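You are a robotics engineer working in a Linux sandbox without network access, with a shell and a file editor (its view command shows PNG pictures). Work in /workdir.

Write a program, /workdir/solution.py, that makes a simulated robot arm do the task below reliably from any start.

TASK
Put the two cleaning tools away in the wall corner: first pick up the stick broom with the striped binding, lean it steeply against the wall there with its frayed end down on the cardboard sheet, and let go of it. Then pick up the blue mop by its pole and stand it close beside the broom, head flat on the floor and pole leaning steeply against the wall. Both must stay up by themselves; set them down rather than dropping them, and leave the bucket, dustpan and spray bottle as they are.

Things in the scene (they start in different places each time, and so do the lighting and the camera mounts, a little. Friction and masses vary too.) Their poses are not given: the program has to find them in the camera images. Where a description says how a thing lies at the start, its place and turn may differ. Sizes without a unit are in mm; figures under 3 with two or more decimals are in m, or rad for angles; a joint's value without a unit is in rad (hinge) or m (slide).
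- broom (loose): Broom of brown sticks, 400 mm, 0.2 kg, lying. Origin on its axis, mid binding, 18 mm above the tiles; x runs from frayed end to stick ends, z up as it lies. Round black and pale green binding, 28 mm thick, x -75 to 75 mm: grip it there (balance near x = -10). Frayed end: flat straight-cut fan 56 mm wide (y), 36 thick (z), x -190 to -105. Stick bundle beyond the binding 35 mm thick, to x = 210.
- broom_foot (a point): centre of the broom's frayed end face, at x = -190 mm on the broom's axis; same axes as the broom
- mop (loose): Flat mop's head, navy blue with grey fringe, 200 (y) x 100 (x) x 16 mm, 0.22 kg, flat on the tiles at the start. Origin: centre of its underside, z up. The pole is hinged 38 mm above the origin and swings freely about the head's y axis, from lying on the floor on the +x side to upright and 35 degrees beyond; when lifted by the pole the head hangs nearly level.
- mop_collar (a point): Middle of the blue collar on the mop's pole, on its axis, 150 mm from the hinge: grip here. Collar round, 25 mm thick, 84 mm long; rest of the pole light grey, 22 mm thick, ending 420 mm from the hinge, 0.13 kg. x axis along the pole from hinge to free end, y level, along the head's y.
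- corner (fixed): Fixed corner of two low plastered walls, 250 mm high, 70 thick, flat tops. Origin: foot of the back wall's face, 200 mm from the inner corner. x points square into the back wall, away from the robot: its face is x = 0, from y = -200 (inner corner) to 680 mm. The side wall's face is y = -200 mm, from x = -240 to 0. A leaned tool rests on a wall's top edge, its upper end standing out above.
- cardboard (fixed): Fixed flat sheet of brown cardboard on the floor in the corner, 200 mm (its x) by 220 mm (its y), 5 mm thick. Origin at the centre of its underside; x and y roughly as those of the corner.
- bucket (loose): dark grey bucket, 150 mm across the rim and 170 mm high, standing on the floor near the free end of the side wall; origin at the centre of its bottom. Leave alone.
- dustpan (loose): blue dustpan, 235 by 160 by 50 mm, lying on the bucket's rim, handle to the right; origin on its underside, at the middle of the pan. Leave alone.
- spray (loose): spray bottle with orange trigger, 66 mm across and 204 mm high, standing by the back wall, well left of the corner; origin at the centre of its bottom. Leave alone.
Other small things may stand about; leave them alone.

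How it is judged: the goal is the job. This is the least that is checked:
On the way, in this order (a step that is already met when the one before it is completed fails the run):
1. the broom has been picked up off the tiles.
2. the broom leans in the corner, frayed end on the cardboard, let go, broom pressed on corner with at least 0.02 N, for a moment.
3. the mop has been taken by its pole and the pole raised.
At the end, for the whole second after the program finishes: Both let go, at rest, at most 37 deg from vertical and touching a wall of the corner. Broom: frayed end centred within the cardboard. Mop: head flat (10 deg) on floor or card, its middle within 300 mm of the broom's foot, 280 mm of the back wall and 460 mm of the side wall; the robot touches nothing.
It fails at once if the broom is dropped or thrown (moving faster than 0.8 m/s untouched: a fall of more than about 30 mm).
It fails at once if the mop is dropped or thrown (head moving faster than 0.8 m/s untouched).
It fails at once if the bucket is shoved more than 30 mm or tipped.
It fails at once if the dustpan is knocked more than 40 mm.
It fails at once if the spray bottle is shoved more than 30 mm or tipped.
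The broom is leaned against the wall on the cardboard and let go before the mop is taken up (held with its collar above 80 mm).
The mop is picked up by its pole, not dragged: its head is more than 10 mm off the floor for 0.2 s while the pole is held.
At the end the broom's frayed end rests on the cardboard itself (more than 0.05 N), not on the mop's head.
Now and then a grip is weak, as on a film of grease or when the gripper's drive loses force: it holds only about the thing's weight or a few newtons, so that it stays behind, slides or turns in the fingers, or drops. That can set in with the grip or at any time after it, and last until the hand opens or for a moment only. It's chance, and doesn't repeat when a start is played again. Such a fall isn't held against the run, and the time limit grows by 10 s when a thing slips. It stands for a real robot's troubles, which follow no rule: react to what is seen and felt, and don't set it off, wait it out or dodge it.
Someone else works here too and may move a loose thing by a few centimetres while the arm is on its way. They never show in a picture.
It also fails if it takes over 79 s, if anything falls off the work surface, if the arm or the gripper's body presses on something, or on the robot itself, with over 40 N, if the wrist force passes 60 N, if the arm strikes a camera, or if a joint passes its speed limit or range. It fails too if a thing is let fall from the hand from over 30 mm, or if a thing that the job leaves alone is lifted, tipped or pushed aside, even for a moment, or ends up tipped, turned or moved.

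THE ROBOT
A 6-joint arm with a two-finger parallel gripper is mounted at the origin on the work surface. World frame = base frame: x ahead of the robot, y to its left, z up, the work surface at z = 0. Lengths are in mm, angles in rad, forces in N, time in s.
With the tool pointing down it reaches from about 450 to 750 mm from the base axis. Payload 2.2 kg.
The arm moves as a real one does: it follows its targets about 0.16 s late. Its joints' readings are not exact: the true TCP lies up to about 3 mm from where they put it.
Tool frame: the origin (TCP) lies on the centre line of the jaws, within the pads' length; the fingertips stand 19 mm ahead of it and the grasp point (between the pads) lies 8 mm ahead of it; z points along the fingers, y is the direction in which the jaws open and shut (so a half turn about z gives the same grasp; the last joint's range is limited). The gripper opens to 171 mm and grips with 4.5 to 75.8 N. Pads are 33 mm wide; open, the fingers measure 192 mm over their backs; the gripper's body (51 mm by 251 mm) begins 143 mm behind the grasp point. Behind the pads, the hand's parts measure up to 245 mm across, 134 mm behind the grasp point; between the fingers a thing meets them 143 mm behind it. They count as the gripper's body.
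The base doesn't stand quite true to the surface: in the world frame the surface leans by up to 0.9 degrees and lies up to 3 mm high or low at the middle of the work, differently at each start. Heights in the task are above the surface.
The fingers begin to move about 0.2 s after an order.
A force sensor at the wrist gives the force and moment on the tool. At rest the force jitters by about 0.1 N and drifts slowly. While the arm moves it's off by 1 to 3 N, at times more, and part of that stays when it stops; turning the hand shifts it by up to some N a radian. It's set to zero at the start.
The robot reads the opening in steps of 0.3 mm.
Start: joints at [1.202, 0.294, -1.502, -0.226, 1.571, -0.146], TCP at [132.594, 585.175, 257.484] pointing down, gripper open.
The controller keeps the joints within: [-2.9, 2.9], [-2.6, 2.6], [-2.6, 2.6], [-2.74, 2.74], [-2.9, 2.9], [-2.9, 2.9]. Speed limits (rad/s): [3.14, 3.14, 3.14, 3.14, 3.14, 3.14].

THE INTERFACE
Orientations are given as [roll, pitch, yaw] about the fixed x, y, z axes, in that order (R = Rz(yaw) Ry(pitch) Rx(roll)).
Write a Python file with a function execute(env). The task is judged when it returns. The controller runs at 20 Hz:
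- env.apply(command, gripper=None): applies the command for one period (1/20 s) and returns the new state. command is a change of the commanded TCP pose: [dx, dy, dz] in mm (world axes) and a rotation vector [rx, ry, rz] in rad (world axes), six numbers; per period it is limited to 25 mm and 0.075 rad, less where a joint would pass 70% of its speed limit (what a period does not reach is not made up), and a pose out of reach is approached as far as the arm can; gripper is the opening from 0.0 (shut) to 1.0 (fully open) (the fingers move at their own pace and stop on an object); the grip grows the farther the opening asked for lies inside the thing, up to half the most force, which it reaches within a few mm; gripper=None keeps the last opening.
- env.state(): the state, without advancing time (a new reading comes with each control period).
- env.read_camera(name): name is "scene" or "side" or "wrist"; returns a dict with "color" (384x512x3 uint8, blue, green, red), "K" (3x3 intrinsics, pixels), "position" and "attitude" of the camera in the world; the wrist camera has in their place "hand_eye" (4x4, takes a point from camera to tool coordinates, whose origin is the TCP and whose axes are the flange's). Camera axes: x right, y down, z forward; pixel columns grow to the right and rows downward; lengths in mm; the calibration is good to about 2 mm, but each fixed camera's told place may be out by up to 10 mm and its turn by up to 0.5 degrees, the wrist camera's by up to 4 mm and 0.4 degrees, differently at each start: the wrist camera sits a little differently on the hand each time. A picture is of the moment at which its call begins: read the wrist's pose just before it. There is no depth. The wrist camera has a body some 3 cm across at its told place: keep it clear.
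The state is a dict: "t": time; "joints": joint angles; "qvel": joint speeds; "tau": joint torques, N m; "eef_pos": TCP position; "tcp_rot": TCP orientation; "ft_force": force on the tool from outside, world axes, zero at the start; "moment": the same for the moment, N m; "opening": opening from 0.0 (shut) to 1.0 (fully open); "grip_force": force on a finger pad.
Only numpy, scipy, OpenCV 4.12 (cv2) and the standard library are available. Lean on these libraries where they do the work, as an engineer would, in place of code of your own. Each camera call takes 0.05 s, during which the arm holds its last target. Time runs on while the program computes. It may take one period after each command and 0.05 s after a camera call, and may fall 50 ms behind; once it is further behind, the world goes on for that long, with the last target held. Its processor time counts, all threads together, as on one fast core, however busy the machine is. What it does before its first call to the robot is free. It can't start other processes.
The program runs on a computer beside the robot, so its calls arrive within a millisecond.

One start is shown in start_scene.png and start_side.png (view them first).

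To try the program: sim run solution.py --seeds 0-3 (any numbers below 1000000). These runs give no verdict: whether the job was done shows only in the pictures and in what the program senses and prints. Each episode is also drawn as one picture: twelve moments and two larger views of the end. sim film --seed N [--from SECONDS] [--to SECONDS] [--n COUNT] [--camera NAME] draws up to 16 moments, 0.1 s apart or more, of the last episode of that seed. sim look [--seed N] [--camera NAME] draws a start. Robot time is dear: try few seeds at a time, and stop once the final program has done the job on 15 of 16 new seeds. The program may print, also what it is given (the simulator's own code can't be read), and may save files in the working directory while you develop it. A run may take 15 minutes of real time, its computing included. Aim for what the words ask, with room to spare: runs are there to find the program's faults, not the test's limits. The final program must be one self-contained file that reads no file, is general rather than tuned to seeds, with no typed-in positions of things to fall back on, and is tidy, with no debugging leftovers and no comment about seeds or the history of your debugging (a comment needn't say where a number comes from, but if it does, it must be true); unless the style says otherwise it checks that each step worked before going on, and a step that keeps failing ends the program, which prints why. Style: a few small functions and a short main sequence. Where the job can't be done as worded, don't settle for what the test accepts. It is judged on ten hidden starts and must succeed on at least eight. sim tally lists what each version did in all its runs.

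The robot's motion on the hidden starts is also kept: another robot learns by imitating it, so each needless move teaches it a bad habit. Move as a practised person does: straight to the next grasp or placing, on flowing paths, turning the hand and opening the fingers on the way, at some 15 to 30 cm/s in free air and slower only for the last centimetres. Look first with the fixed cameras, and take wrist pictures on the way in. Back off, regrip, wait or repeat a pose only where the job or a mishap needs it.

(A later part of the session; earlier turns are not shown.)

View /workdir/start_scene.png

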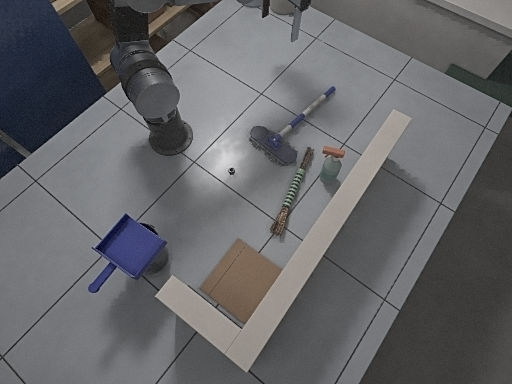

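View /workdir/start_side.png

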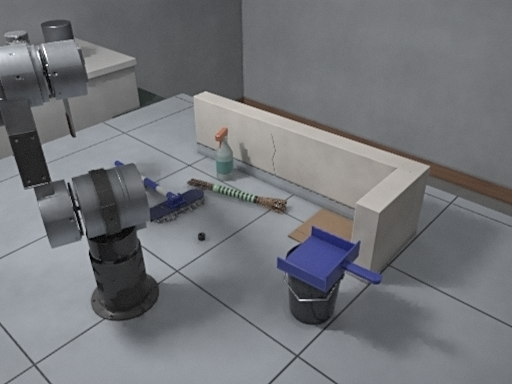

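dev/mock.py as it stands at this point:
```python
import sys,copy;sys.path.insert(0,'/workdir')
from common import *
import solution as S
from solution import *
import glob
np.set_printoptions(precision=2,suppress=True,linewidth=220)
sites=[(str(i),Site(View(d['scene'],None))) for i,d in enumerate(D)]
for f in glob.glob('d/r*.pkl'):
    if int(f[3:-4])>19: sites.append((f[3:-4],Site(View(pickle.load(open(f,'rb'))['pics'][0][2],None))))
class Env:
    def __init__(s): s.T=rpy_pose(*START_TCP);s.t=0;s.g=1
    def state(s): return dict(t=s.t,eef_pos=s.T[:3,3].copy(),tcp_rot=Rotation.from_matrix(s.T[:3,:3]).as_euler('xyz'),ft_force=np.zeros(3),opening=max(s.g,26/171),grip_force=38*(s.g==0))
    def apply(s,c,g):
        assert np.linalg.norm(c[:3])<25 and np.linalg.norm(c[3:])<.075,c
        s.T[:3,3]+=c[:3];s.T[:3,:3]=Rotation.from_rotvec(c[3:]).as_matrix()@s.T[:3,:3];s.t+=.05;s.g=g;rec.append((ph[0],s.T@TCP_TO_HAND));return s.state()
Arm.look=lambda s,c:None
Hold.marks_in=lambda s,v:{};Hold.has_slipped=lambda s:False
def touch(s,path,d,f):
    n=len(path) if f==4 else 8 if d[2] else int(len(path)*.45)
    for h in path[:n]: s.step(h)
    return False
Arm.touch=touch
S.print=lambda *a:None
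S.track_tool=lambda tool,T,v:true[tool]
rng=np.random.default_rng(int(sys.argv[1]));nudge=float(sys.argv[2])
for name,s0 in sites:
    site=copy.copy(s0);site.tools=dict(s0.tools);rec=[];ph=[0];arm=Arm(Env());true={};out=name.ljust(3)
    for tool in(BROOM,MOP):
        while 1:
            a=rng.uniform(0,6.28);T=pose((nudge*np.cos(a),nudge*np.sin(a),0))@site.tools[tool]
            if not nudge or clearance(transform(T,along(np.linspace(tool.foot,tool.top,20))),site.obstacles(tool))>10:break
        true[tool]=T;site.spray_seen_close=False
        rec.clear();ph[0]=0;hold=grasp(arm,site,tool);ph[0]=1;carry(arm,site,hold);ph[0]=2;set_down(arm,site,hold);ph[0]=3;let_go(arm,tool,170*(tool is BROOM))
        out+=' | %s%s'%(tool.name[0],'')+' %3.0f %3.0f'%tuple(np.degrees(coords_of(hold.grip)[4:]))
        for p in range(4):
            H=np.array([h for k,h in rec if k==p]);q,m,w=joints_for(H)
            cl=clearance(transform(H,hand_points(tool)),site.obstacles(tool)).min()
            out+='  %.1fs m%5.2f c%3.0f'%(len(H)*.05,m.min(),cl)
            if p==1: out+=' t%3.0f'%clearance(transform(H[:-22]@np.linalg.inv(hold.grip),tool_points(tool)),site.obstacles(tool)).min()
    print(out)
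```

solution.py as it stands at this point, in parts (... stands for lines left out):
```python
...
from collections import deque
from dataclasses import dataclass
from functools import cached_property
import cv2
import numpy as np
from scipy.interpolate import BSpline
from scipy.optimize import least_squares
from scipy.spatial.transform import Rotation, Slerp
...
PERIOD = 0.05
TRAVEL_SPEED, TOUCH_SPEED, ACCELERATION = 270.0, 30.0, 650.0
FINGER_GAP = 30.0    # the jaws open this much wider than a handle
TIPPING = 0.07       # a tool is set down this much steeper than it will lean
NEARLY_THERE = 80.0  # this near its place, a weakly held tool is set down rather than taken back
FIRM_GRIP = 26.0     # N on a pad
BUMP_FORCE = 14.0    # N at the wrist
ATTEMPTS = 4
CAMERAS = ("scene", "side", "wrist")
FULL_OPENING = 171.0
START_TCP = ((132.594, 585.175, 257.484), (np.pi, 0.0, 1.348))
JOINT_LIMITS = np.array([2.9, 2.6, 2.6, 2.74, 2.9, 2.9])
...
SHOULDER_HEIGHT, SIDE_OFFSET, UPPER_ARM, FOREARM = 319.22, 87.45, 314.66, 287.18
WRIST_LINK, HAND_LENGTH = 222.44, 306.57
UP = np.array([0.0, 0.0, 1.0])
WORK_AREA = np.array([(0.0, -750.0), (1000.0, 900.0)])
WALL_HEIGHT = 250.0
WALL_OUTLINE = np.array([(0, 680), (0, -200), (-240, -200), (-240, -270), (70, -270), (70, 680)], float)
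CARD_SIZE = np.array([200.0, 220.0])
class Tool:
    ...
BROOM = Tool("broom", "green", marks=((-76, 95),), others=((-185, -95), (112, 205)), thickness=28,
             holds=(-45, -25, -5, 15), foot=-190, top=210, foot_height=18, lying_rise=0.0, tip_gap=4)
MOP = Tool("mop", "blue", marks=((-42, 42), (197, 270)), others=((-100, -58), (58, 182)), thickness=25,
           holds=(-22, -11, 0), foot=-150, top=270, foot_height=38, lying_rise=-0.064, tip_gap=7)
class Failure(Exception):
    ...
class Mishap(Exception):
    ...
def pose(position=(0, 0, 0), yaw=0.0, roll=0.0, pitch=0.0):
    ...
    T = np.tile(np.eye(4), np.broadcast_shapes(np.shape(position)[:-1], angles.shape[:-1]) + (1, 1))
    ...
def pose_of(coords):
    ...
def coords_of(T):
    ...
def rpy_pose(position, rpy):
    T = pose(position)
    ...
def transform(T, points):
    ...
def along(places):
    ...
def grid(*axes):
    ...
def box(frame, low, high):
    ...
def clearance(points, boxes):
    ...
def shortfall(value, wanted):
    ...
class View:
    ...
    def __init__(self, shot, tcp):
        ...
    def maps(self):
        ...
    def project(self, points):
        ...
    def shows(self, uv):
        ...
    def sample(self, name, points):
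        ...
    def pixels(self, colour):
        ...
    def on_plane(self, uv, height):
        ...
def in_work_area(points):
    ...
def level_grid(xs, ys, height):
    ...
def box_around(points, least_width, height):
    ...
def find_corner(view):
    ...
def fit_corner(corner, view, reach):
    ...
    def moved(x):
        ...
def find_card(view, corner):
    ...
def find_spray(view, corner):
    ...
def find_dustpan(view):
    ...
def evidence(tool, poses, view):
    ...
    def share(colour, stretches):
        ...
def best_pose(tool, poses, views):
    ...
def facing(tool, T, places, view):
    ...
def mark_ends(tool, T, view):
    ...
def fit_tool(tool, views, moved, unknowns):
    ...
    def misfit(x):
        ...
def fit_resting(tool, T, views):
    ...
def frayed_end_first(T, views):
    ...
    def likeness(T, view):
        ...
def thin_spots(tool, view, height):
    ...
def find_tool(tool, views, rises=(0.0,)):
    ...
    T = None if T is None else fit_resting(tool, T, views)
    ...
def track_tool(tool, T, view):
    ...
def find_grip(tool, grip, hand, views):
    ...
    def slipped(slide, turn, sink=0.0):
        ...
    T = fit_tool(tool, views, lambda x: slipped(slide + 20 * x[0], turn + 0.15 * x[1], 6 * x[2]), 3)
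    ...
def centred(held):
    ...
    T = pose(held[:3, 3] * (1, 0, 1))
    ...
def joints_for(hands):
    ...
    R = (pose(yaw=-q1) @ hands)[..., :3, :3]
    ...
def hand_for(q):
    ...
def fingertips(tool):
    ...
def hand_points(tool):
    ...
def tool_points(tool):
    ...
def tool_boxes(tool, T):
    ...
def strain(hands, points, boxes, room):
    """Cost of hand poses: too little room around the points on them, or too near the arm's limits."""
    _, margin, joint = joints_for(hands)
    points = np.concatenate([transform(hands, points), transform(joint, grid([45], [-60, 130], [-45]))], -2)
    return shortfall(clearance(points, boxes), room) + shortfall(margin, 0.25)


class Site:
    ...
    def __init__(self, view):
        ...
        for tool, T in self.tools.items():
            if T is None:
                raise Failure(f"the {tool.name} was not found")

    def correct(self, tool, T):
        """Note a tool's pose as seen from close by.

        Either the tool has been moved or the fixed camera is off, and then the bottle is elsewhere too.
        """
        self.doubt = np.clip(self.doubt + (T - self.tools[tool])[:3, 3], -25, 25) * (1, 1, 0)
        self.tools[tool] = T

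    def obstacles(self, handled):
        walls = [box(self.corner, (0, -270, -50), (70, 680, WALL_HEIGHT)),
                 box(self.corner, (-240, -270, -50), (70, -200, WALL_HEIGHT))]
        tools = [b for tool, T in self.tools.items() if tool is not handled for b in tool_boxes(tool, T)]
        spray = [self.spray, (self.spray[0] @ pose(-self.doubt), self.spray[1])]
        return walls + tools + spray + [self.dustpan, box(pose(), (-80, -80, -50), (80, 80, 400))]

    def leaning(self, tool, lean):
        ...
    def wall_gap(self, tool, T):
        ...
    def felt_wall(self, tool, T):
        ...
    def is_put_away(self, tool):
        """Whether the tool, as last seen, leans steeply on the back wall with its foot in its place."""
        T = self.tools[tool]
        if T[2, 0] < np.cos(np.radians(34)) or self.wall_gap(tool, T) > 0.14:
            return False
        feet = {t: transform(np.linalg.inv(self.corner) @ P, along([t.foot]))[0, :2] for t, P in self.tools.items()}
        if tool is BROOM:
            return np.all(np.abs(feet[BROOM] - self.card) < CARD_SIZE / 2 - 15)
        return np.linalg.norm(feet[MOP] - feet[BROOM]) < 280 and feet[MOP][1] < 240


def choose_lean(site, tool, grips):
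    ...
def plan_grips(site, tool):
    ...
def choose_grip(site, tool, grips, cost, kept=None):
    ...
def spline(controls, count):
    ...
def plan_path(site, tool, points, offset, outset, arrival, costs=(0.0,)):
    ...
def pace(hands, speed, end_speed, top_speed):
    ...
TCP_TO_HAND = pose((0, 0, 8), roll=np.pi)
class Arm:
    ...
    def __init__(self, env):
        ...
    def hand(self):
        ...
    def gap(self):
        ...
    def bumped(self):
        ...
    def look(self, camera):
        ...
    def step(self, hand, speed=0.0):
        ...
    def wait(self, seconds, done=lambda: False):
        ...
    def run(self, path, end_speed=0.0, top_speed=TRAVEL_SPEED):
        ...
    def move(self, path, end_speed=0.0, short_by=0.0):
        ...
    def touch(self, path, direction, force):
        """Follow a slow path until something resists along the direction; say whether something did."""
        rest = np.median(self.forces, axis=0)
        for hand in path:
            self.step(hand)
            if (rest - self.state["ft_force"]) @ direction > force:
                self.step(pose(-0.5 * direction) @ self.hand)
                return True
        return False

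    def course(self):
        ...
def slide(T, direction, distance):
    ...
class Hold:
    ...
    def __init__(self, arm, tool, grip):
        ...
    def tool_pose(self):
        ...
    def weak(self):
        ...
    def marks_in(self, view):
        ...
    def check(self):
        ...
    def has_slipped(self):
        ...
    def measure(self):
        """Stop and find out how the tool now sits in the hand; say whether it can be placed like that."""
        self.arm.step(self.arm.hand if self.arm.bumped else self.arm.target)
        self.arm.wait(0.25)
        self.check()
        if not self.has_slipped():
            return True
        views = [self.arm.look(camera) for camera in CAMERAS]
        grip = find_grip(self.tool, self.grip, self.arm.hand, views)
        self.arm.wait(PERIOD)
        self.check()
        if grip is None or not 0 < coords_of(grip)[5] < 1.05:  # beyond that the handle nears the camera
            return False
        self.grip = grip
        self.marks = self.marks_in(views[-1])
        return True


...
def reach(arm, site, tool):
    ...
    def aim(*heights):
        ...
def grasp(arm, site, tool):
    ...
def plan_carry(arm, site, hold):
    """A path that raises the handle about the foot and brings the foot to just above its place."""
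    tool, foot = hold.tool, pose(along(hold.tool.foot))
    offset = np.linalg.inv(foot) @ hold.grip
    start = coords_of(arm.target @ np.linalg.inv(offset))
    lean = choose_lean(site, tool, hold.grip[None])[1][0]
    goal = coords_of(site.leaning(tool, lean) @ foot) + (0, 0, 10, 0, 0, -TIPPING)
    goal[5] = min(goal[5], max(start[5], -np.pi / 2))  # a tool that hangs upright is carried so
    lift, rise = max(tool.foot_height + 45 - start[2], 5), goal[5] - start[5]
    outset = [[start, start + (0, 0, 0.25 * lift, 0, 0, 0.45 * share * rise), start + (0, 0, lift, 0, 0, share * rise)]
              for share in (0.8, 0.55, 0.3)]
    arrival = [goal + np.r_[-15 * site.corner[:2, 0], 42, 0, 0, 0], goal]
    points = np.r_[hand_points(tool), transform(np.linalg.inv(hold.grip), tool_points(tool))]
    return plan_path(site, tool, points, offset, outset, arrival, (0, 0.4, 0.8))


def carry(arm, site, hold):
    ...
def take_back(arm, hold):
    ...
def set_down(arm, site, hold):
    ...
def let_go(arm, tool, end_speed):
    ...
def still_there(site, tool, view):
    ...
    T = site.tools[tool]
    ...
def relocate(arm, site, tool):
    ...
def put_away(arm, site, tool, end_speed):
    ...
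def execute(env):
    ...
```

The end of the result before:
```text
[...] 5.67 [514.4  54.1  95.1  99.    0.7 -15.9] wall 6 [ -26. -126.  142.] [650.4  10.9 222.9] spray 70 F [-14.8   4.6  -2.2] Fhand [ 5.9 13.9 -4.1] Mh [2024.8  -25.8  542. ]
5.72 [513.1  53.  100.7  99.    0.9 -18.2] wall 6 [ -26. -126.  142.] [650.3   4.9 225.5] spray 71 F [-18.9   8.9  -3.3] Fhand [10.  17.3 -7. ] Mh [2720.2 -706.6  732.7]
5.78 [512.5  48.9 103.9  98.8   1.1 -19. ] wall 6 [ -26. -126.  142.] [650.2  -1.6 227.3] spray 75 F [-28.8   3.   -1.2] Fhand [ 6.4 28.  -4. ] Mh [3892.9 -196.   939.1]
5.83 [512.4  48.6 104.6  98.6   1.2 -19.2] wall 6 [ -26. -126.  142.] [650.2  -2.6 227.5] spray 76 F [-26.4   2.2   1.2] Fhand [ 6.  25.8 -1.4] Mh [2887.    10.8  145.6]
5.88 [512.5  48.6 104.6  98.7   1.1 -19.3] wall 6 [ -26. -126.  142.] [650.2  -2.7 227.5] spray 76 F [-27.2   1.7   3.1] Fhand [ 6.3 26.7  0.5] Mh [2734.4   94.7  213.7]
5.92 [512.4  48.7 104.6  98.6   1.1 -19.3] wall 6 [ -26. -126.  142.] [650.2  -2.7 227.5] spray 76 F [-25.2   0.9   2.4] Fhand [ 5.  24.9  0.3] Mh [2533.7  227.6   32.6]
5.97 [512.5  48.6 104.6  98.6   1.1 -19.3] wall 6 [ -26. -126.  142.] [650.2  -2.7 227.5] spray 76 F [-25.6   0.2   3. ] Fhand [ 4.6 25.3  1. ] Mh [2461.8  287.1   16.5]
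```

```bash
cd /workdir/dev && cat common.py; ls; ls d | head -50; grep -A14 'seed 110' run.log | head -60
```

```text
import pickle,cv2,numpy as np
from scipy.spatial.transform import Rotation as Rot
D=[pickle.load(open('/workdir/dev/d/s%d.pkl'%i,'rb')) for i in range(20)]
def rect(c,z,x0=-100,x1=1000,y0=-600,y1=900,res=2):
    R=Rot.from_euler('xyz',c['attitude']).as_matrix()
    X,Y=np.meshgrid(np.arange(x1,x0,-res),np.arange(y1,y0,-res),indexing='ij')
    P=(np.stack([X,Y,X*0+z],-1)-c['position'])@R@c['K'].T
    uv=(P[...,:2]/P[...,2:]).astype('f4')
    im=cv2.remap(c['color'],uv[...,0],uv[...,1],cv2.INTER_CUBIC)
    for x in range(0,x1,100):
        for y in range(y0,y1,100):
            cv2.circle(im,(int((y1-y)/res),int((x1-x)/res)),2,(0,0,255) if x and y else (0,255,255),-1)
    return im
a.png
b.png
c110.py
col.py
common.py
d
ends.py
fit.py
grab.log
grab.py
h1.py
h2.py
h3.py
ident.pkl
ident.py
jt.py
logged.py
m2.py
mock.py
p1.py
pics
pics.py
run.log
run.sh
scene.png
side.png
t0.py
t1.py
t2.py
t3.py
t4.py
t5.py
t6.py
t7.py
tail.py
tr.py
wrist.png
r0.pkl
r1.pkl
r11.pkl
r110.pkl
r111.pkl
r13.pkl
r16.pkl
r18.pkl
r2.pkl
r3.pkl
r5.pkl
r7.pkl
s0.pkl
s1.pkl
s10.pkl
s11.pkl
s12.pkl
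s13.pkl
s14.pkl
s15.pkl
s16.pkl
s17.pkl
s18.pkl
s19.pkl
s2.pkl
s3.pkl
s4.pkl
s5.pkl
s6.pkl
s7.pkl
s8.pkl
s9.pkl
seed 110: ran (32.38 s, 0.83 s of it while the program computed)
  peaks (forces smoothed over 0.04 s; joint_speed as a share of its limit): {'wrist_N': 27.57, 'joint_speed': 0.5}
  printed:
    key 724533
    0.00   find_corner [ 651.3 -230.4    0.    -1.3    0.     0. ]
    0.00   find_spray (array([567., 197.]), array([42., 34.]))
    0.00   find_tool [516.1 113.5  18.   99.2   0.    0. ]
    0.00   find_tool [373.3 426.4  28.4  64.9   0.    3.7]
    0.00 reach
    2.73   track_tool [508.1 115.1  18.   99.2   0.    0. ]
    3.17   track_tool [508.  114.3  18.   99.2   0.    0. ]
    0.00   grasp [-45.  -0.  -0.  -0.  -0.  10.]
    4.83 plan_carry
    5.97 plan_carry
    the grip on the broom did not hold
--
seed 110 drawn, picture: /workdir/pics/film_55_110.png
seed 111 drawn, picture: /workdir/pics/film_55_111.png
2 run
```

```bash
cd /workdir && cp solution.py dev/v_before110.py && cat dev/grab.py && cat > dev/grab2.py <<'E'
import pickle
def execute(env):
    r = env.read_camera('scene'); k = int(r['position'][0]*1000)
    pickle.dump(r, open('/workdir/dev/d/g%d.pkl' % k, 'wb')); print('key', k)
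E
sim run dev/grab2.py --seeds 300-339 > dev/grab2.log; python3 - <<'P'
import re,os
for m in re.finditer(r'seed (\d+):.*?key (\d+)',open('/workdir/dev/grab2.log').read(),re.S):
    os.rename('/workdir/dev/d/g%s.pkl'%m[2],'/workdir/dev/d/x%s.pkl'%m[1])
P
cd dev; sed -i "s|^class Env:|for f in sorted(glob.glob('d/x*.pkl')): sites.append((f[3:-4],Site(View(pickle.load(open(f,'rb')),None))))\nclass Env:|" mock.py; python3 mock.py 0 0 > m_before.txt; cat m_before.txt
```

```text
import numpy as np, pickle, os, time
def execute(env):
    s=env.state()
    d={'state':s}
    for n in ('scene','side','wrist'):
        d[n]=env.read_camera(n)
    pickle.dump(d,open('/workdir/dev/d/%d.pkl'%(abs(d['scene']['position'][0])*1000),'wb'))
    print(int(abs(d['scene']['position'][0])*1000))
Traceback (most recent call last):
  File "/workdir/dev/mock.py", line 34, in <module>
    rec.clear();ph[0]=0;hold=grasp(arm,site,tool);ph[0]=1;carry(arm,site,hold);ph[0]=2;set_down(arm,site,hold);ph[0]=3;let_go(arm,tool,170*(tool is BROOM))
                                                                                       ~~~~~~~~^^^^^^^^^^^^^^^
  File "/workdir/solution.py", line 818, in set_down
    raise Failure(f"the {tool.name}'s foot did not meet the floor")
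solution.Failure: the broom's foot did not meet the floor
```

```bash
cd /workdir/dev; sed -i 's|^    return False$|    return bool(f!=4 and d[2])|' mock.py; python3 mock.py 0 0 > m_before.txt; cat m_before.txt; wc -l ../solution.py
```

```text
0   | b   0  20  4.4s m 0.34 c 40  3.4s m 0.26 c 40 t 48  1.5s m 0.36 c 25  0.5s m 0.27 c 25 | m   0  30  5.0s m 0.08 c 34  3.8s m 0.13 c 29 t 78  1.5s m 0.24 c 19  0.8s m 0.13 c 19
1   | b   0  25  4.4s m 0.55 c 33  2.6s m 0.23 c 34 t 37  1.5s m 0.35 c 26  0.5s m 0.22 c 26 | m  -5  30  4.6s m 0.13 c 32  3.4s m 0.18 c 29 t 21  1.5s m 0.30 c 19  0.8s m 0.18 c 19
2   | b   0  25  4.5s m 0.34 c 39  3.0s m 0.24 c 34 t  4  1.5s m 0.41 c 26  0.5s m 0.31 c 26 | m  -5  20  4.8s m 0.04 c 31  3.7s m 0.01 c 39 t 28  1.5s m 0.05 c 35  0.8s m 0.01 c 35
3   | b   0  30  4.3s m 0.68 c 50  2.9s m 0.24 c 35 t 77  1.5s m 0.36 c 19  0.5s m 0.30 c 19 | m -14  20  3.8s m 0.22 c 30  3.0s m 0.24 c 31 t 76  1.5s m 0.25 c 21  0.8s m 0.34 c 21
4   | b   0  25  4.5s m 0.78 c 35  2.7s m 0.23 c 35 t 79  1.5s m 0.47 c 19  0.5s m 0.41 c 19 | m -14  20  3.9s m 0.26 c 32  2.7s m 0.21 c 28 t 83  1.5s m 0.27 c 18  0.8s m 0.36 c 18
5   | b   0  30  4.6s m 0.68 c 55  2.7s m 0.44 c 35 t111  1.5s m 0.57 c 19  0.5s m 0.51 c 19 | m  -0  30  4.2s m 0.40 c 29  3.0s m 0.27 c 29 t 81  1.5s m 0.49 c 19  0.8s m 0.40 c 19
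6   | b   0  30  4.5s m 0.61 c 58  2.9s m 0.52 c 35 t 32  1.5s m 0.63 c 19  0.5s m 0.65 c 19 | m  -5  20  4.6s m 0.16 c 29  3.5s m 0.24 c 31 t 52  1.5s m 0.23 c 21  0.8s m 0.32 c 21
7   | b   0  30  4.4s m 0.67 c 39  2.6s m 0.24 c 35 t 33  1.5s m 0.31 c 19  0.5s m 0.24 c 19 | m  -9  30  3.8s m 0.19 c 30  2.7s m 0.29 c 29 t 81  1.5s m 0.44 c 19  0.8s m 0.34 c 19
8   | b   0  30  4.9s m 0.42 c 65  2.9s m 0.36 c 35 t 21  1.5s m 0.54 c 19  0.5s m 0.50 c 19 | m -14  25  4.6s m 0.12 c 29  3.5s m 0.14 c 31 t 44  1.5s m 0.20 c 21  0.8s m 0.22 c 21
9   | b   0  30  4.4s m 0.63 c 60  2.9s m 0.52 c 35 t -3  1.5s m 0.61 c 19  0.5s m 0.60 c 19 | m  -5  30  4.2s m 0.12 c 29  3.6s m 0.22 c 29 t 83  1.5s m 0.49 c 19  0.8s m 0.41 c 19
10  | b  -0  30  4.4s m 0.26 c 43  3.1s m 0.20 c 35 t 28  1.5s m 0.55 c 19  0.5s m 0.51 c 19 | m   0  30  4.5s m 0.40 c 29  3.7s m 0.18 c 29 t 44  1.5s m 0.38 c 19  0.8s m 0.27 c 19
11  | b   0  30  4.4s m 0.60 c 73  2.9s m 0.32 c 35 t 66  1.5s m 0.45 c 19  0.5s m 0.38 c 19 | m  -0  30  4.1s m 0.32 c 29  3.1s m 0.32 c 29 t 57  1.5s m 0.48 c 19  0.8s m 0.39 c 19
12  | b   0  30  4.5s m 0.56 c 86  2.8s m 0.34 c 35 t 35  1.5s m 0.53 c 19  0.5s m 0.47 c 19 | m   0  30  4.0s m 0.37 c 29  3.0s m 0.29 c 29 t 47  1.5s m 0.48 c 19  0.8s m 0.39 c 19
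13  | b   0  25  4.4s m 0.81 c 38  2.7s m 0.27 c 35 t 25  1.5s m 0.47 c 19  0.5s m 0.40 c 19 | m -18  25  4.0s m 0.18 c 31  2.8s m 0.35 c 19 t 49  1.5s m 0.43 c 15  0.8s m 0.49 c 15
14  | b   0  30  4.2s m 0.44 c 58  2.7s m 0.21 c 35 t 68  1.5s m 0.26 c 19  0.5s m 0.21 c 19 | m   0  30  4.2s m 0.17 c 29  3.4s m 0.15 c 29 t 92  1.5s m 0.27 c 19  0.8s m 0.15 c 19
15  | b   0  30  4.2s m 0.54 c 82  2.9s m 0.30 c 35 t 32  1.5s m 0.42 c 19  0.5s m 0.35 c 19 | m  -0  30  4.1s m 0.28 c 29  3.0s m 0.23 c 29 t 78  1.5s m 0.44 c 19  0.8s m 0.32 c 19
16  | b   0  15  4.0s m 0.43 c 33  3.2s m 0.27 c 30 t 22  1.5s m 0.23 c 25  0.5s m 0.33 c 25 | m   5  20  4.7s m 0.15 c 35  3.5s m 0.19 c 29 t 42  1.5s m 0.19 c 21  0.8s m 0.24 c 21
17  | b  -0  25  4.3s m 0.34 c 36  3.0s m 0.24 c 32 t 82  1.5s m 0.47 c 26  0.5s m 0.56 c 26 | m   0  25  4.9s m 0.10 c 31  4.0s m 0.18 c 29 t 75  1.5s m 0.40 c 19  0.8s m 0.31 c 19
18  | b   0  30  4.2s m 0.61 c 34  2.9s m 0.23 c 34 t 10  1.5s m 0.32 c 26  0.5s m 0.25 c 26 | m  -0  30  4.5s m 0.13 c 29  3.6s m 0.14 c 29 t 67  1.5s m 0.23 c 19  0.8s m 0.11 c 19
19  | b  -0  30  4.2s m 0.59 c 65  2.7s m 0.22 c 35 t 56  1.5s m 0.29 c 19  0.5s m 0.22 c 19 | m   0  30  4.1s m 0.16 c 30  3.0s m 0.31 c 29 t115  1.5s m 0.49 c 19  0.8s m 0.39 c 19
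110 | b  -5  15  4.2s m 0.41 c 17  3.8s m 0.19 c  7 t -0  1.5s m 0.17 c 29  0.5s m 0.23 c 39 | m  -0  30  4.9s m 0.01 c 39  3.5s m 0.15 c 29 t 63  1.5s m 0.25 c 19  0.8s m 0.14 c 19
111 | b   0  30  4.8s m 0.30 c 44  3.0s m 0.23 c 35 t  9  1.5s m 0.33 c 19  0.5s m 0.30 c 19 | m -28  20  5.0s m 0.01 c 29  3.6s m 0.08 c 41 t 34  1.5s m 0.08 c 35  0.8s m 0.09 c 35
300 | b  -0  30  4.2s m 0.63 c 72  2.8s m 0.35 c 35 t 41  1.5s m 0.48 c 19  0.5s m 0.42 c 19 | m  -5  30  4.5s m 0.09 c 29  3.5s m 0.23 c 29 t 55  1.5s m 0.43 c 19  0.8s m 0.31 c 19
301 | b   0  20  4.2s m 0.42 c 34  3.2s m 0.32 c 30 t 18  1.5s m 0.43 c 18  0.5s m 0.31 c 18 | m   5  25  4.7s m 0.07 c 33  3.7s m 0.09 c 28 t 46  1.5s m 0.21 c 22  0.8s m 0.08 c 22
302 | b   0  20  4.4s m 0.65 c 35  2.6s m 0.25 c 30 t 50  1.5s m 0.23 c 25  0.5s m 0.27 c 25 | m   0  30  4.5s m 0.10 c 34  3.0s m 0.26 c 29 t 61  1.5s m 0.42 c 19  0.8s m 0.30 c 19
303 | b   0  30  4.5s m 0.42 c 57  2.9s m 0.29 c 35 t 44  1.5s m 0.45 c 19  0.5s m 0.42 c 19 | m   0  35  4.2s m 0.13 c 29  3.4s m 0.22 c 11 t 74  1.5s m 0.30 c 19  0.8s m 0.24 c 19
304 | b  -0  20  4.5s m 0.49 c 36  3.1s m 0.21 c 26 t 24  1.5s m 0.34 c 25  0.5s m 0.27 c 25 | m -18  35  4.4s m 0.12 c 23  3.4s m 0.18 c 16 t 30  1.5s m 0.33 c 22  0.8s m 0.26 c 22
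305 | b   0  30  4.6s m 0.73 c 39  2.8s m 0.36 c 35 t 73  1.5s m 0.48 c 19  0.5s m 0.42 c 19 | m  -9  30  3.9s m 0.34 c 30  2.8s m 0.30 c 29 t 92  1.5s m 0.49 c 19  0.8s m 0.46 c 19
306 | b   0  30  4.0s m 0.91 c 48  2.7s m 0.36 c 35 t 20  1.5s m 0.54 c 19  0.5s m 0.47 c 19 | m   0  25  4.2s m 0.12 c 29  3.1s m 0.35 c 29 t 70  1.5s m 0.37 c 19  0.8s m 0.45 c 19
307 | b   0  30  4.0s m 0.53 c 42  2.8s m 0.17 c 35 t 16  1.5s m 0.23 c 19  0.5s m 0.16 c 19 | m   0  30  4.3s m 0.13 c 30  2.9s m 0.20 c 29 t115  1.5s m 0.37 c 19  0.8s m 0.26 c 19
308 | b   0  20  4.2s m 0.61 c 37  3.0s m 0.29 c 36 t 26  1.5s m 0.27 c 32  0.5s m 0.37 c 32 | m  -5  30  4.6s m 0.07 c 34  3.5s m 0.21 c 29 t 75  1.5s m 0.40 c 19  0.8s m 0.28 c 19
309 | b   5  10  4.0s m 0.48 c 10  3.8s m 0.04 c 11 t 17  1.5s m 0.17 c 18  0.5s m 0.09 c 18 | m  -9  30  5.1s m 0.01 c 19  3.7s m 0.05 c 31 t 59  1.5s m 0.18 c 22  0.8s m 0.05 c 22
310 | b   0  30  4.1s m 0.93 c 41  2.7s m 0.21 c 35 t 67  1.5s m 0.42 c 19  0.5s m 0.35 c 19 | m   0  30  3.8s m 0.28 c 30  2.8s m 0.40 c 29 t130  1.5s m 0.49 c 19  0.8s m 0.53 c 19
311 | b   0  30  4.3s m 0.50 c113  2.8s m 0.34 c 35 t 24  1.5s m 0.60 c 19  0.5s m 0.60 c 19 | m   0  25  4.4s m 0.19 c 29  3.7s m 0.25 c 29 t 71  1.5s m 0.38 c 19  0.8s m 0.40 c 19
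312 | b  -0  30  4.2s m 0.76 c 66  2.7s m 0.28 c 35 t 71  1.5s m 0.47 c 19  0.5s m 0.41 c 19 | m  -5  20  4.0s m 0.11 c 29  3.5s m 0.20 c 29 t 86  1.5s m 0.23 c 21  0.8s m 0.31 c 21
313 | b  -9  20  4.1s m 0.44 c 25  3.6s m 0.18 c  8 t 11  1.5s m 0.19 c 23  0.5s m 0.14 c 23 | m  -9  30  4.5s m 0.02 c 35  3.3s m 0.13 c 22 t 75  1.5s m 0.26 c 19  0.8s m 0.15 c 19
314 | b   0  25  4.8s m 0.56 c 44  2.8s m 0.25 c 32 t 56  1.5s m 0.45 c 26  0.5s m 0.34 c 26 | m   0  30  4.3s m 0.06 c 31  3.2s m 0.20 c 29 t 62  1.5s m 0.35 c 19  0.8s m 0.23 c 19
315 | b   0  25  4.3s m 0.53 c 37  3.0s m 0.29 c 35 t 20  1.5s m 0.42 c 19  0.5s m 0.32 c 19 | m  -5  30  4.0s m 0.23 c 31  3.3s m 0.20 c 27 t 50  1.5s m 0.31 c 19  0.8s m 0.19 c 19
316 | b  -5  15  4.6s m 0.28 c 38  3.5s m 0.27 c 23 t -6  1.5s m 0.25 c 20  0.5s m 0.34 c 25 | m   0  30  4.7s m 0.12 c 39  3.5s m 0.18 c 29 t 37  1.5s m 0.26 c 19  0.8s m 0.15 c 19
317 | b  -0  25  4.4s m 0.72 c 38  2.8s m 0.41 c 26 t  8  1.5s m 0.43 c 26  0.5s m 0.45 c 26 | m   0  30  4.2s m 0.27 c 31  2.9s m 0.26 c 29 t 22  1.5s m 0.49 c 19  0.8s m 0.37 c 19
318 | b   0  30  4.3s m 0.90 c 43  2.7s m 0.31 c 35 t 53  1.5s m 0.49 c 19  0.5s m 0.41 c 19 | m  -9  25  3.6s m 0.35 c 30  2.6s m 0.32 c 31 t 89  1.5s m 0.36 c 22  0.8s m 0.45 c 22
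319 | b   0  20  4.0s m 0.61 c 35  3.1s m 0.29 c 24 t 25  1.5s m 0.30 c 24  0.5s m 0.40 c 24 | m   0  30  4.1s m 0.19 c 34  2.9s m 0.32 c 29 t 96  1.5s m 0.48 c 19  0.8s m 0.43 c 19
320 | b   0  25  4.5s m 0.63 c 38  2.9s m 0.23 c 38 t 58  1.5s m 0.44 c 26  0.5s m 0.31 c 26 | m  -5  25  4.5s m 0.10 c 31  3.6s m 0.19 c 29 t 76  1.5s m 0.26 c 18  0.8s m 0.22 c 18
321 | b   0  25  4.6s m 0.45 c 40  3.0s m 0.21 c 40 t 76  1.5s m 0.37 c 26  0.5s m 0.25 c 26 | m   0  30  4.5s m 0.06 c 32  3.6s m 0.15 c 28 t 45  1.5s m 0.26 c 19  0.8s m 0.14 c 19
322 | b   0  25  4.2s m 0.71 c 34  2.9s m 0.15 c 24 t  8  1.5s m 0.26 c 24  0.5s m 0.14 c 24 | m   0  30  4.4s m 0.05 c 32  2.8s m 0.19 c 29 t 64  1.5s m 0.33 c 19  0.8s m 0.21 c 19
323 | b   0  30  4.4s m 0.64 c 93  2.8s m 0.40 c 35 t 50  1.5s m 0.55 c 19  0.5s m 0.48 c 19 | m -18  15  3.9s m 0.38 c 29  2.8s m 0.24 c 35 t 56  1.5s m 0.20 c 27  0.8s m 0.29 c 27
324 | b  -5  20  4.2s m 0.69 c 38  2.5s m 0.22 c 39 t 25  1.5s m 0.19 c 25  0.5s m 0.28 c 25 | m  -0  30  4.6s m 0.07 c 38  3.4s m 0.23 c 29 t111  1.5s m 0.43 c 19  0.8s m 0.31 c 19
325 | b   0  30  4.5s m 0.69 c 39  2.7s m 0.30 c 35 t 90  1.5s m 0.44 c 19  0.5s m 0.38 c 19 | m -14  30  4.0s m 0.14 c 29  2.9s m 0.29 c 27 t 47  1.5s m 0.44 c 16  0.8s m 0.35 c 16
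326 | b  -0  45  4.6s m 0.21 c 95  3.0s m 0.13 c 31 t 38  1.5s m 0.61 c 14  0.5s m 0.74 c 14 | m   0  30  4.7s m 0.22 c 20  3.7s m 0.17 c 29 t 26  1.5s m 0.25 c 19  0.8s m 0.14 c 19
327 | b  -0  30  4.3s m 0.63 c 87  2.8s m 0.43 c 35 t 24  1.5s m 0.59 c 19  0.5s m 0.52 c 19 | m -14  30  4.0s m 0.06 c 29  2.9s m 0.30 c 26 t 48  1.5s m 0.49 c 19  0.8s m 0.48 c 19
328 | b   0  30  4.5s m 0.36 c 44  2.9s m 0.21 c 35 t 64  1.5s m 0.31 c 19  0.5s m 0.28 c 19 | m  -5  40  4.5s m 0.08 c 29  3.6s m 0.16 c 30 t 83  1.5s m 0.19 c 20  0.8s m 0.19 c 20
329 | b   0  15  4.9s m 0.39 c 34  3.2s m 0.35 c 35 t 22  1.5s m 0.31 c 25  0.5s m 0.40 c 25 | m  -0  30  4.7s m 0.24 c 30  3.5s m 0.18 c 29 t 37  1.5s m 0.30 c 19  0.8s m 0.20 c 19
330 | b   0  25  4.4s m 0.77 c 38  2.8s m 0.25 c 35 t 15  1.5s m 0.47 c 19  0.5s m 0.36 c 19 | m   0  30  4.0s m 0.24 c 32  2.9s m 0.24 c 29 t 74  1.5s m 0.43 c 19  0.8s m 0.31 c 19
331 | b  -5  15  4.6s m 0.40 c 38  2.6s m 0.20 c 17 t 24  1.5s m 0.16 c 12  0.5s m 0.26 c 29 | m  -0  30  4.8s m 0.03 c 31  3.5s m 0.15 c 29 t 46  1.5s m 0.27 c 19  0.8s m 0.15 c 19
332 | b   0  40  4.7s m 0.23 c 59  2.8s m 0.15 c 36 t 17  1.5s m 0.53 c 20  0.5s m 0.61 c 20 | m   0  25  4.8s m 0.05 c 23  3.8s m 0.01 c 27 t  8  1.5s m 0.15 c 23  0.8s m 0.03 c 23
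333 | b  -0  45  4.0s m 0.76 c 22  3.0s m 0.46 c  1 t 38  1.5s m 0.76 c 14  0.5s m 0.89 c 14 | m   0  25  5.0s m 0.29 c 20  3.9s m 0.10 c 29 t 63  1.5s m 0.29 c 19  0.8s m 0.14 c 19
334 | b   0  30  4.4s m 0.53 c 59  3.0s m 0.20 c 35 t 62  1.5s m 0.30 c 19  0.5s m 0.23 c 19 | m  -0  30  4.0s m 0.19 c 30  2.9s m 0.19 c 29 t103  1.5s m 0.35 c 19  0.8s m 0.23 c 19
335 | b  -0  30  4.5s m 0.59 c 67  2.8s m 0.32 c 35 t 94  1.5s m 0.46 c 19  0.5s m 0.40 c 19 | m  -5  25  4.3s m 0.11 c 29  3.2s m 0.28 c 29 t 62  1.5s m 0.36 c 18  0.8s m 0.34 c 18
336 | b  -0  25  4.5s m 0.84 c 33  2.7s m 0.40 c 34 t 49  1.5s m 0.46 c 19  0.5s m 0.51 c 19 | m  -0  30  4.0s m 0.30 c 32  3.1s m 0.37 c 29 t106  1.5s m 0.48 c 19  0.8s m 0.56 c 19
337 | b  -5  15  4.5s m 0.48 c 37  3.3s m 0.17 c 38 t  6  1.5s m 0.15 c 32  0.5s m 0.25 c 32 | m   0  30  4.5s m 0.07 c 39  3.2s m 0.20 c 21 t 69  1.5s m 0.32 c 19  0.8s m 0.20 c 19
338 | b   0  30  4.3s m 0.71 c 78  2.8s m 0.35 c 35 t 54  1.5s m 0.53 c 19  0.5s m 0.46 c 19 | m  -0  30  3.8s m 0.39 c 30  2.8s m 0.42 c 29 t116  1.5s m 0.48 c 19  0.8s m 0.55 c 19
339 | b   0  25  4.9s m 0.59 c 34  2.7s m 0.24 c 35 t 37  1.5s m 0.50 c 19  0.5s m 0.42 c 19 | m  -0  30  4.4s m 0.26 c 31  3.2s m 0.22 c 29 t 57  1.5s m 0.43 c 19  0.8s m 0.31 c 19
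892 ../solution.py
```

```bash
cd /workdir && python3 - <<'P'
s=open('solution.py').read()
def rep(a,b):
    global s
    assert s.count(a)==1,a
    s=s.replace(a,b)
rep('''    return shortfall(clearance(points, boxes), room) + shortfall(margin, 0.25)
''','''    free = clearance(points, boxes)
    return shortfall(free, room) + 4 * shortfall(free, 18) + shortfall(margin, 0.25)
''')
rep('''either''','''either''') if 0 else None
rep("Either the tool has been moved or the fixed camera is off, and then the bottle is elsewhere too.","Either the tool has been moved or the fixed camera is off, and then bottle and wall are elsewhere too.")
rep('''        walls = [box(self.corner, (0, -270, -50), (70, 680, WALL_HEIGHT)),''','''        face = np.clip(self.doubt @ self.corner[:3, 0], -10, 0)
        walls = [box(self.corner, (face, -270, -50), (70, 680, WALL_HEIGHT)),''')
rep('''    outset = [[start, start + (0, 0, 0.25 * lift, 0, 0, 0.45 * share * rise), start + (0, 0, lift, 0, 0, share * rise)]
              for share in (0.8, 0.55, 0.3)]
''','''    share, aside = grid([0.8, 0.55, 0.3], [0, -45, 30]).T  # of the rise, and sidestep towards the wall
    raised = np.c_[np.outer(aside, site.corner[:3, 0]) + lift * UP, np.outer(share * rise, UP)]
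    outset = start + raised[:, None] * np.outer((0, 1, 0), (0.25, 0.25, 0.25, 0, 0, 0.45))
    outset[:, 2] += raised
''')
rep("outset, arrival, (0, 0.4, 0.8))","outset, arrival, 1.6 * (0.8 - share) + np.abs(aside) / 100)")
rep('''        self.arm.step(self.arm.hand if self.arm.bumped else self.arm.target)
        self.arm.wait(0.25)
''','''        if self.arm.bumped:
            del self.trail[max(len(self.trail) - 7, 1):]  # the arm lags some three poses behind its trail
            for _ in range(4):
                self.arm.step(self.trail[-1])
        self.arm.wait(0.3)
''')
open('solution.py','w').write(s)
P
cd dev; python3 - <<'P'
s=open('mock.py').read()
s=s.replace("out+='  %.1fs m%5.2f c%3.0f'%(len(H)*.05,m.min(),cl)","""out+='  %.1fs m%5.2f c%3.0f'%(len(H)*.05,m.min(),cl)
            def why(W,tag):
                C=np.array([clearance(W,[b]) for b in site.obstacles(tool)]);i,j=np.unravel_index(C.argmin(),C.shape)
                if C.min()<14: notes.append('%s %s%d %s obs%d/%d at %.2f: %.0f'%(name,tool.name,p,tag,i,len(C),j/len(H),C.min()))
            why(transform(H,hand_points(tool)),'hand')
            if p==1: why(transform(H[:-22]@np.linalg.inv(hold.grip),tool_points(tool)),'tool')""")
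s=s.replace("rng=np","notes=[];rng=np")+"print('\\n'.join(notes))\n"
open('mock.py','w').write(s)
P
time python3 mock.py 0 0 > m_after.txt; grep -v '|' m_after.txt; grep -E '^(110|313|309|333|303|316|9|2) +\|' m_after.txt; for f in m_before.txt m_after.txt; do grep '|' $f | grep -oE '[0-9.]+s' | tr -d s | awk '{t+=$1}END{print t/62}'; done
```

```text
2 broom1 tool obs4/8 at 0.00: 4
9 broom1 tool obs3/8 at 0.00: -3
110 broom1 tool obs4/8 at 0.00: 8
111 broom1 tool obs6/8 at 0.10: 9
309 broom1 hand obs6/8 at 0.99: 12
309 broom2 hand obs6/8 at 0.21: 7
316 broom1 tool obs4/8 at 0.08: -2
317 broom1 tool obs4/8 at 0.00: 8
322 broom1 tool obs4/8 at 0.00: 8
326 broom2 hand obs0/8 at 0.97: 14
326 broom3 hand obs0/8 at 0.00: 14
331 broom2 hand obs6/8 at 0.24: 12
332 mop1 tool obs3/7 at 0.36: 11
333 broom1 hand obs4/8 at 0.11: 3
333 broom2 hand obs0/8 at 0.97: 14
333 broom3 hand obs0/8 at 0.00: 14
337 broom1 tool obs4/8 at 0.15: 11
2   | b   0  25  4.5s m 0.34 c 39  3.0s m 0.24 c 34 t  4  1.5s m 0.41 c 26  0.5s m 0.31 c 26 | m  -5  20  4.8s m 0.04 c 31  3.8s m 0.02 c 38 t 37  1.5s m 0.05 c 35  0.8s m 0.01 c 35
9   | b   0  30  4.4s m 0.63 c 60  2.9s m 0.52 c 35 t -3  1.5s m 0.61 c 19  0.5s m 0.60 c 19 | m  -5  30  4.2s m 0.12 c 29  3.4s m 0.24 c 29 t 61  1.5s m 0.49 c 19  0.8s m 0.41 c 19
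110 | b  -5  15  4.2s m 0.41 c 17  3.5s m 0.19 c 20 t  8  1.5s m 0.17 c 29  0.5s m 0.23 c 39 | m  -0  30  4.9s m 0.01 c 39  3.5s m 0.15 c 29 t 63  1.5s m 0.25 c 19  0.8s m 0.14 c 19
303 | b   0  30  4.5s m 0.42 c 57  2.9s m 0.29 c 35 t 44  1.5s m 0.45 c 19  0.5s m 0.42 c 19 | m   0  35  4.2s m 0.13 c 29  3.5s m 0.20 c 16 t 87  1.5s m 0.30 c 19  0.8s m 0.24 c 19
309 | b   5   5  4.0s m 0.43 c 22  3.7s m 0.03 c 12 t 23  1.5s m 0.05 c  7  0.5s m 0.14 c 17 | m  -9  30  5.2s m 0.01 c 20  3.7s m 0.06 c 31 t 50  1.5s m 0.18 c 22  0.8s m 0.05 c 22
313 | b  -9  20  4.1s m 0.44 c 25  3.4s m 0.16 c 17 t 21  1.5s m 0.19 c 23  0.5s m 0.14 c 23 | m  -9  30  4.5s m 0.02 c 35  3.3s m 0.13 c 22 t 75  1.5s m 0.26 c 19  0.8s m 0.15 c 19
316 | b  -5  15  4.6s m 0.28 c 38  3.7s m 0.24 c 23 t -2  1.5s m 0.25 c 20  0.5s m 0.34 c 25 | m   0  30  4.7s m 0.12 c 39  3.5s m 0.18 c 29 t 37  1.5s m 0.26 c 19  0.8s m 0.15 c 19
333 | b  -0  45  4.0s m 0.76 c 22  3.1s m 0.40 c  3 t 37  1.5s m 0.76 c 14  0.5s m 0.89 c 14 | m   0  25  5.0s m 0.29 c 20  3.8s m 0.12 c 29 t 55  1.5s m 0.29 c 19  0.8s m 0.14 c 19
19.2323
19.2258

real	0m40.727s
user	1m28.960s
sys	0m1.310s
```

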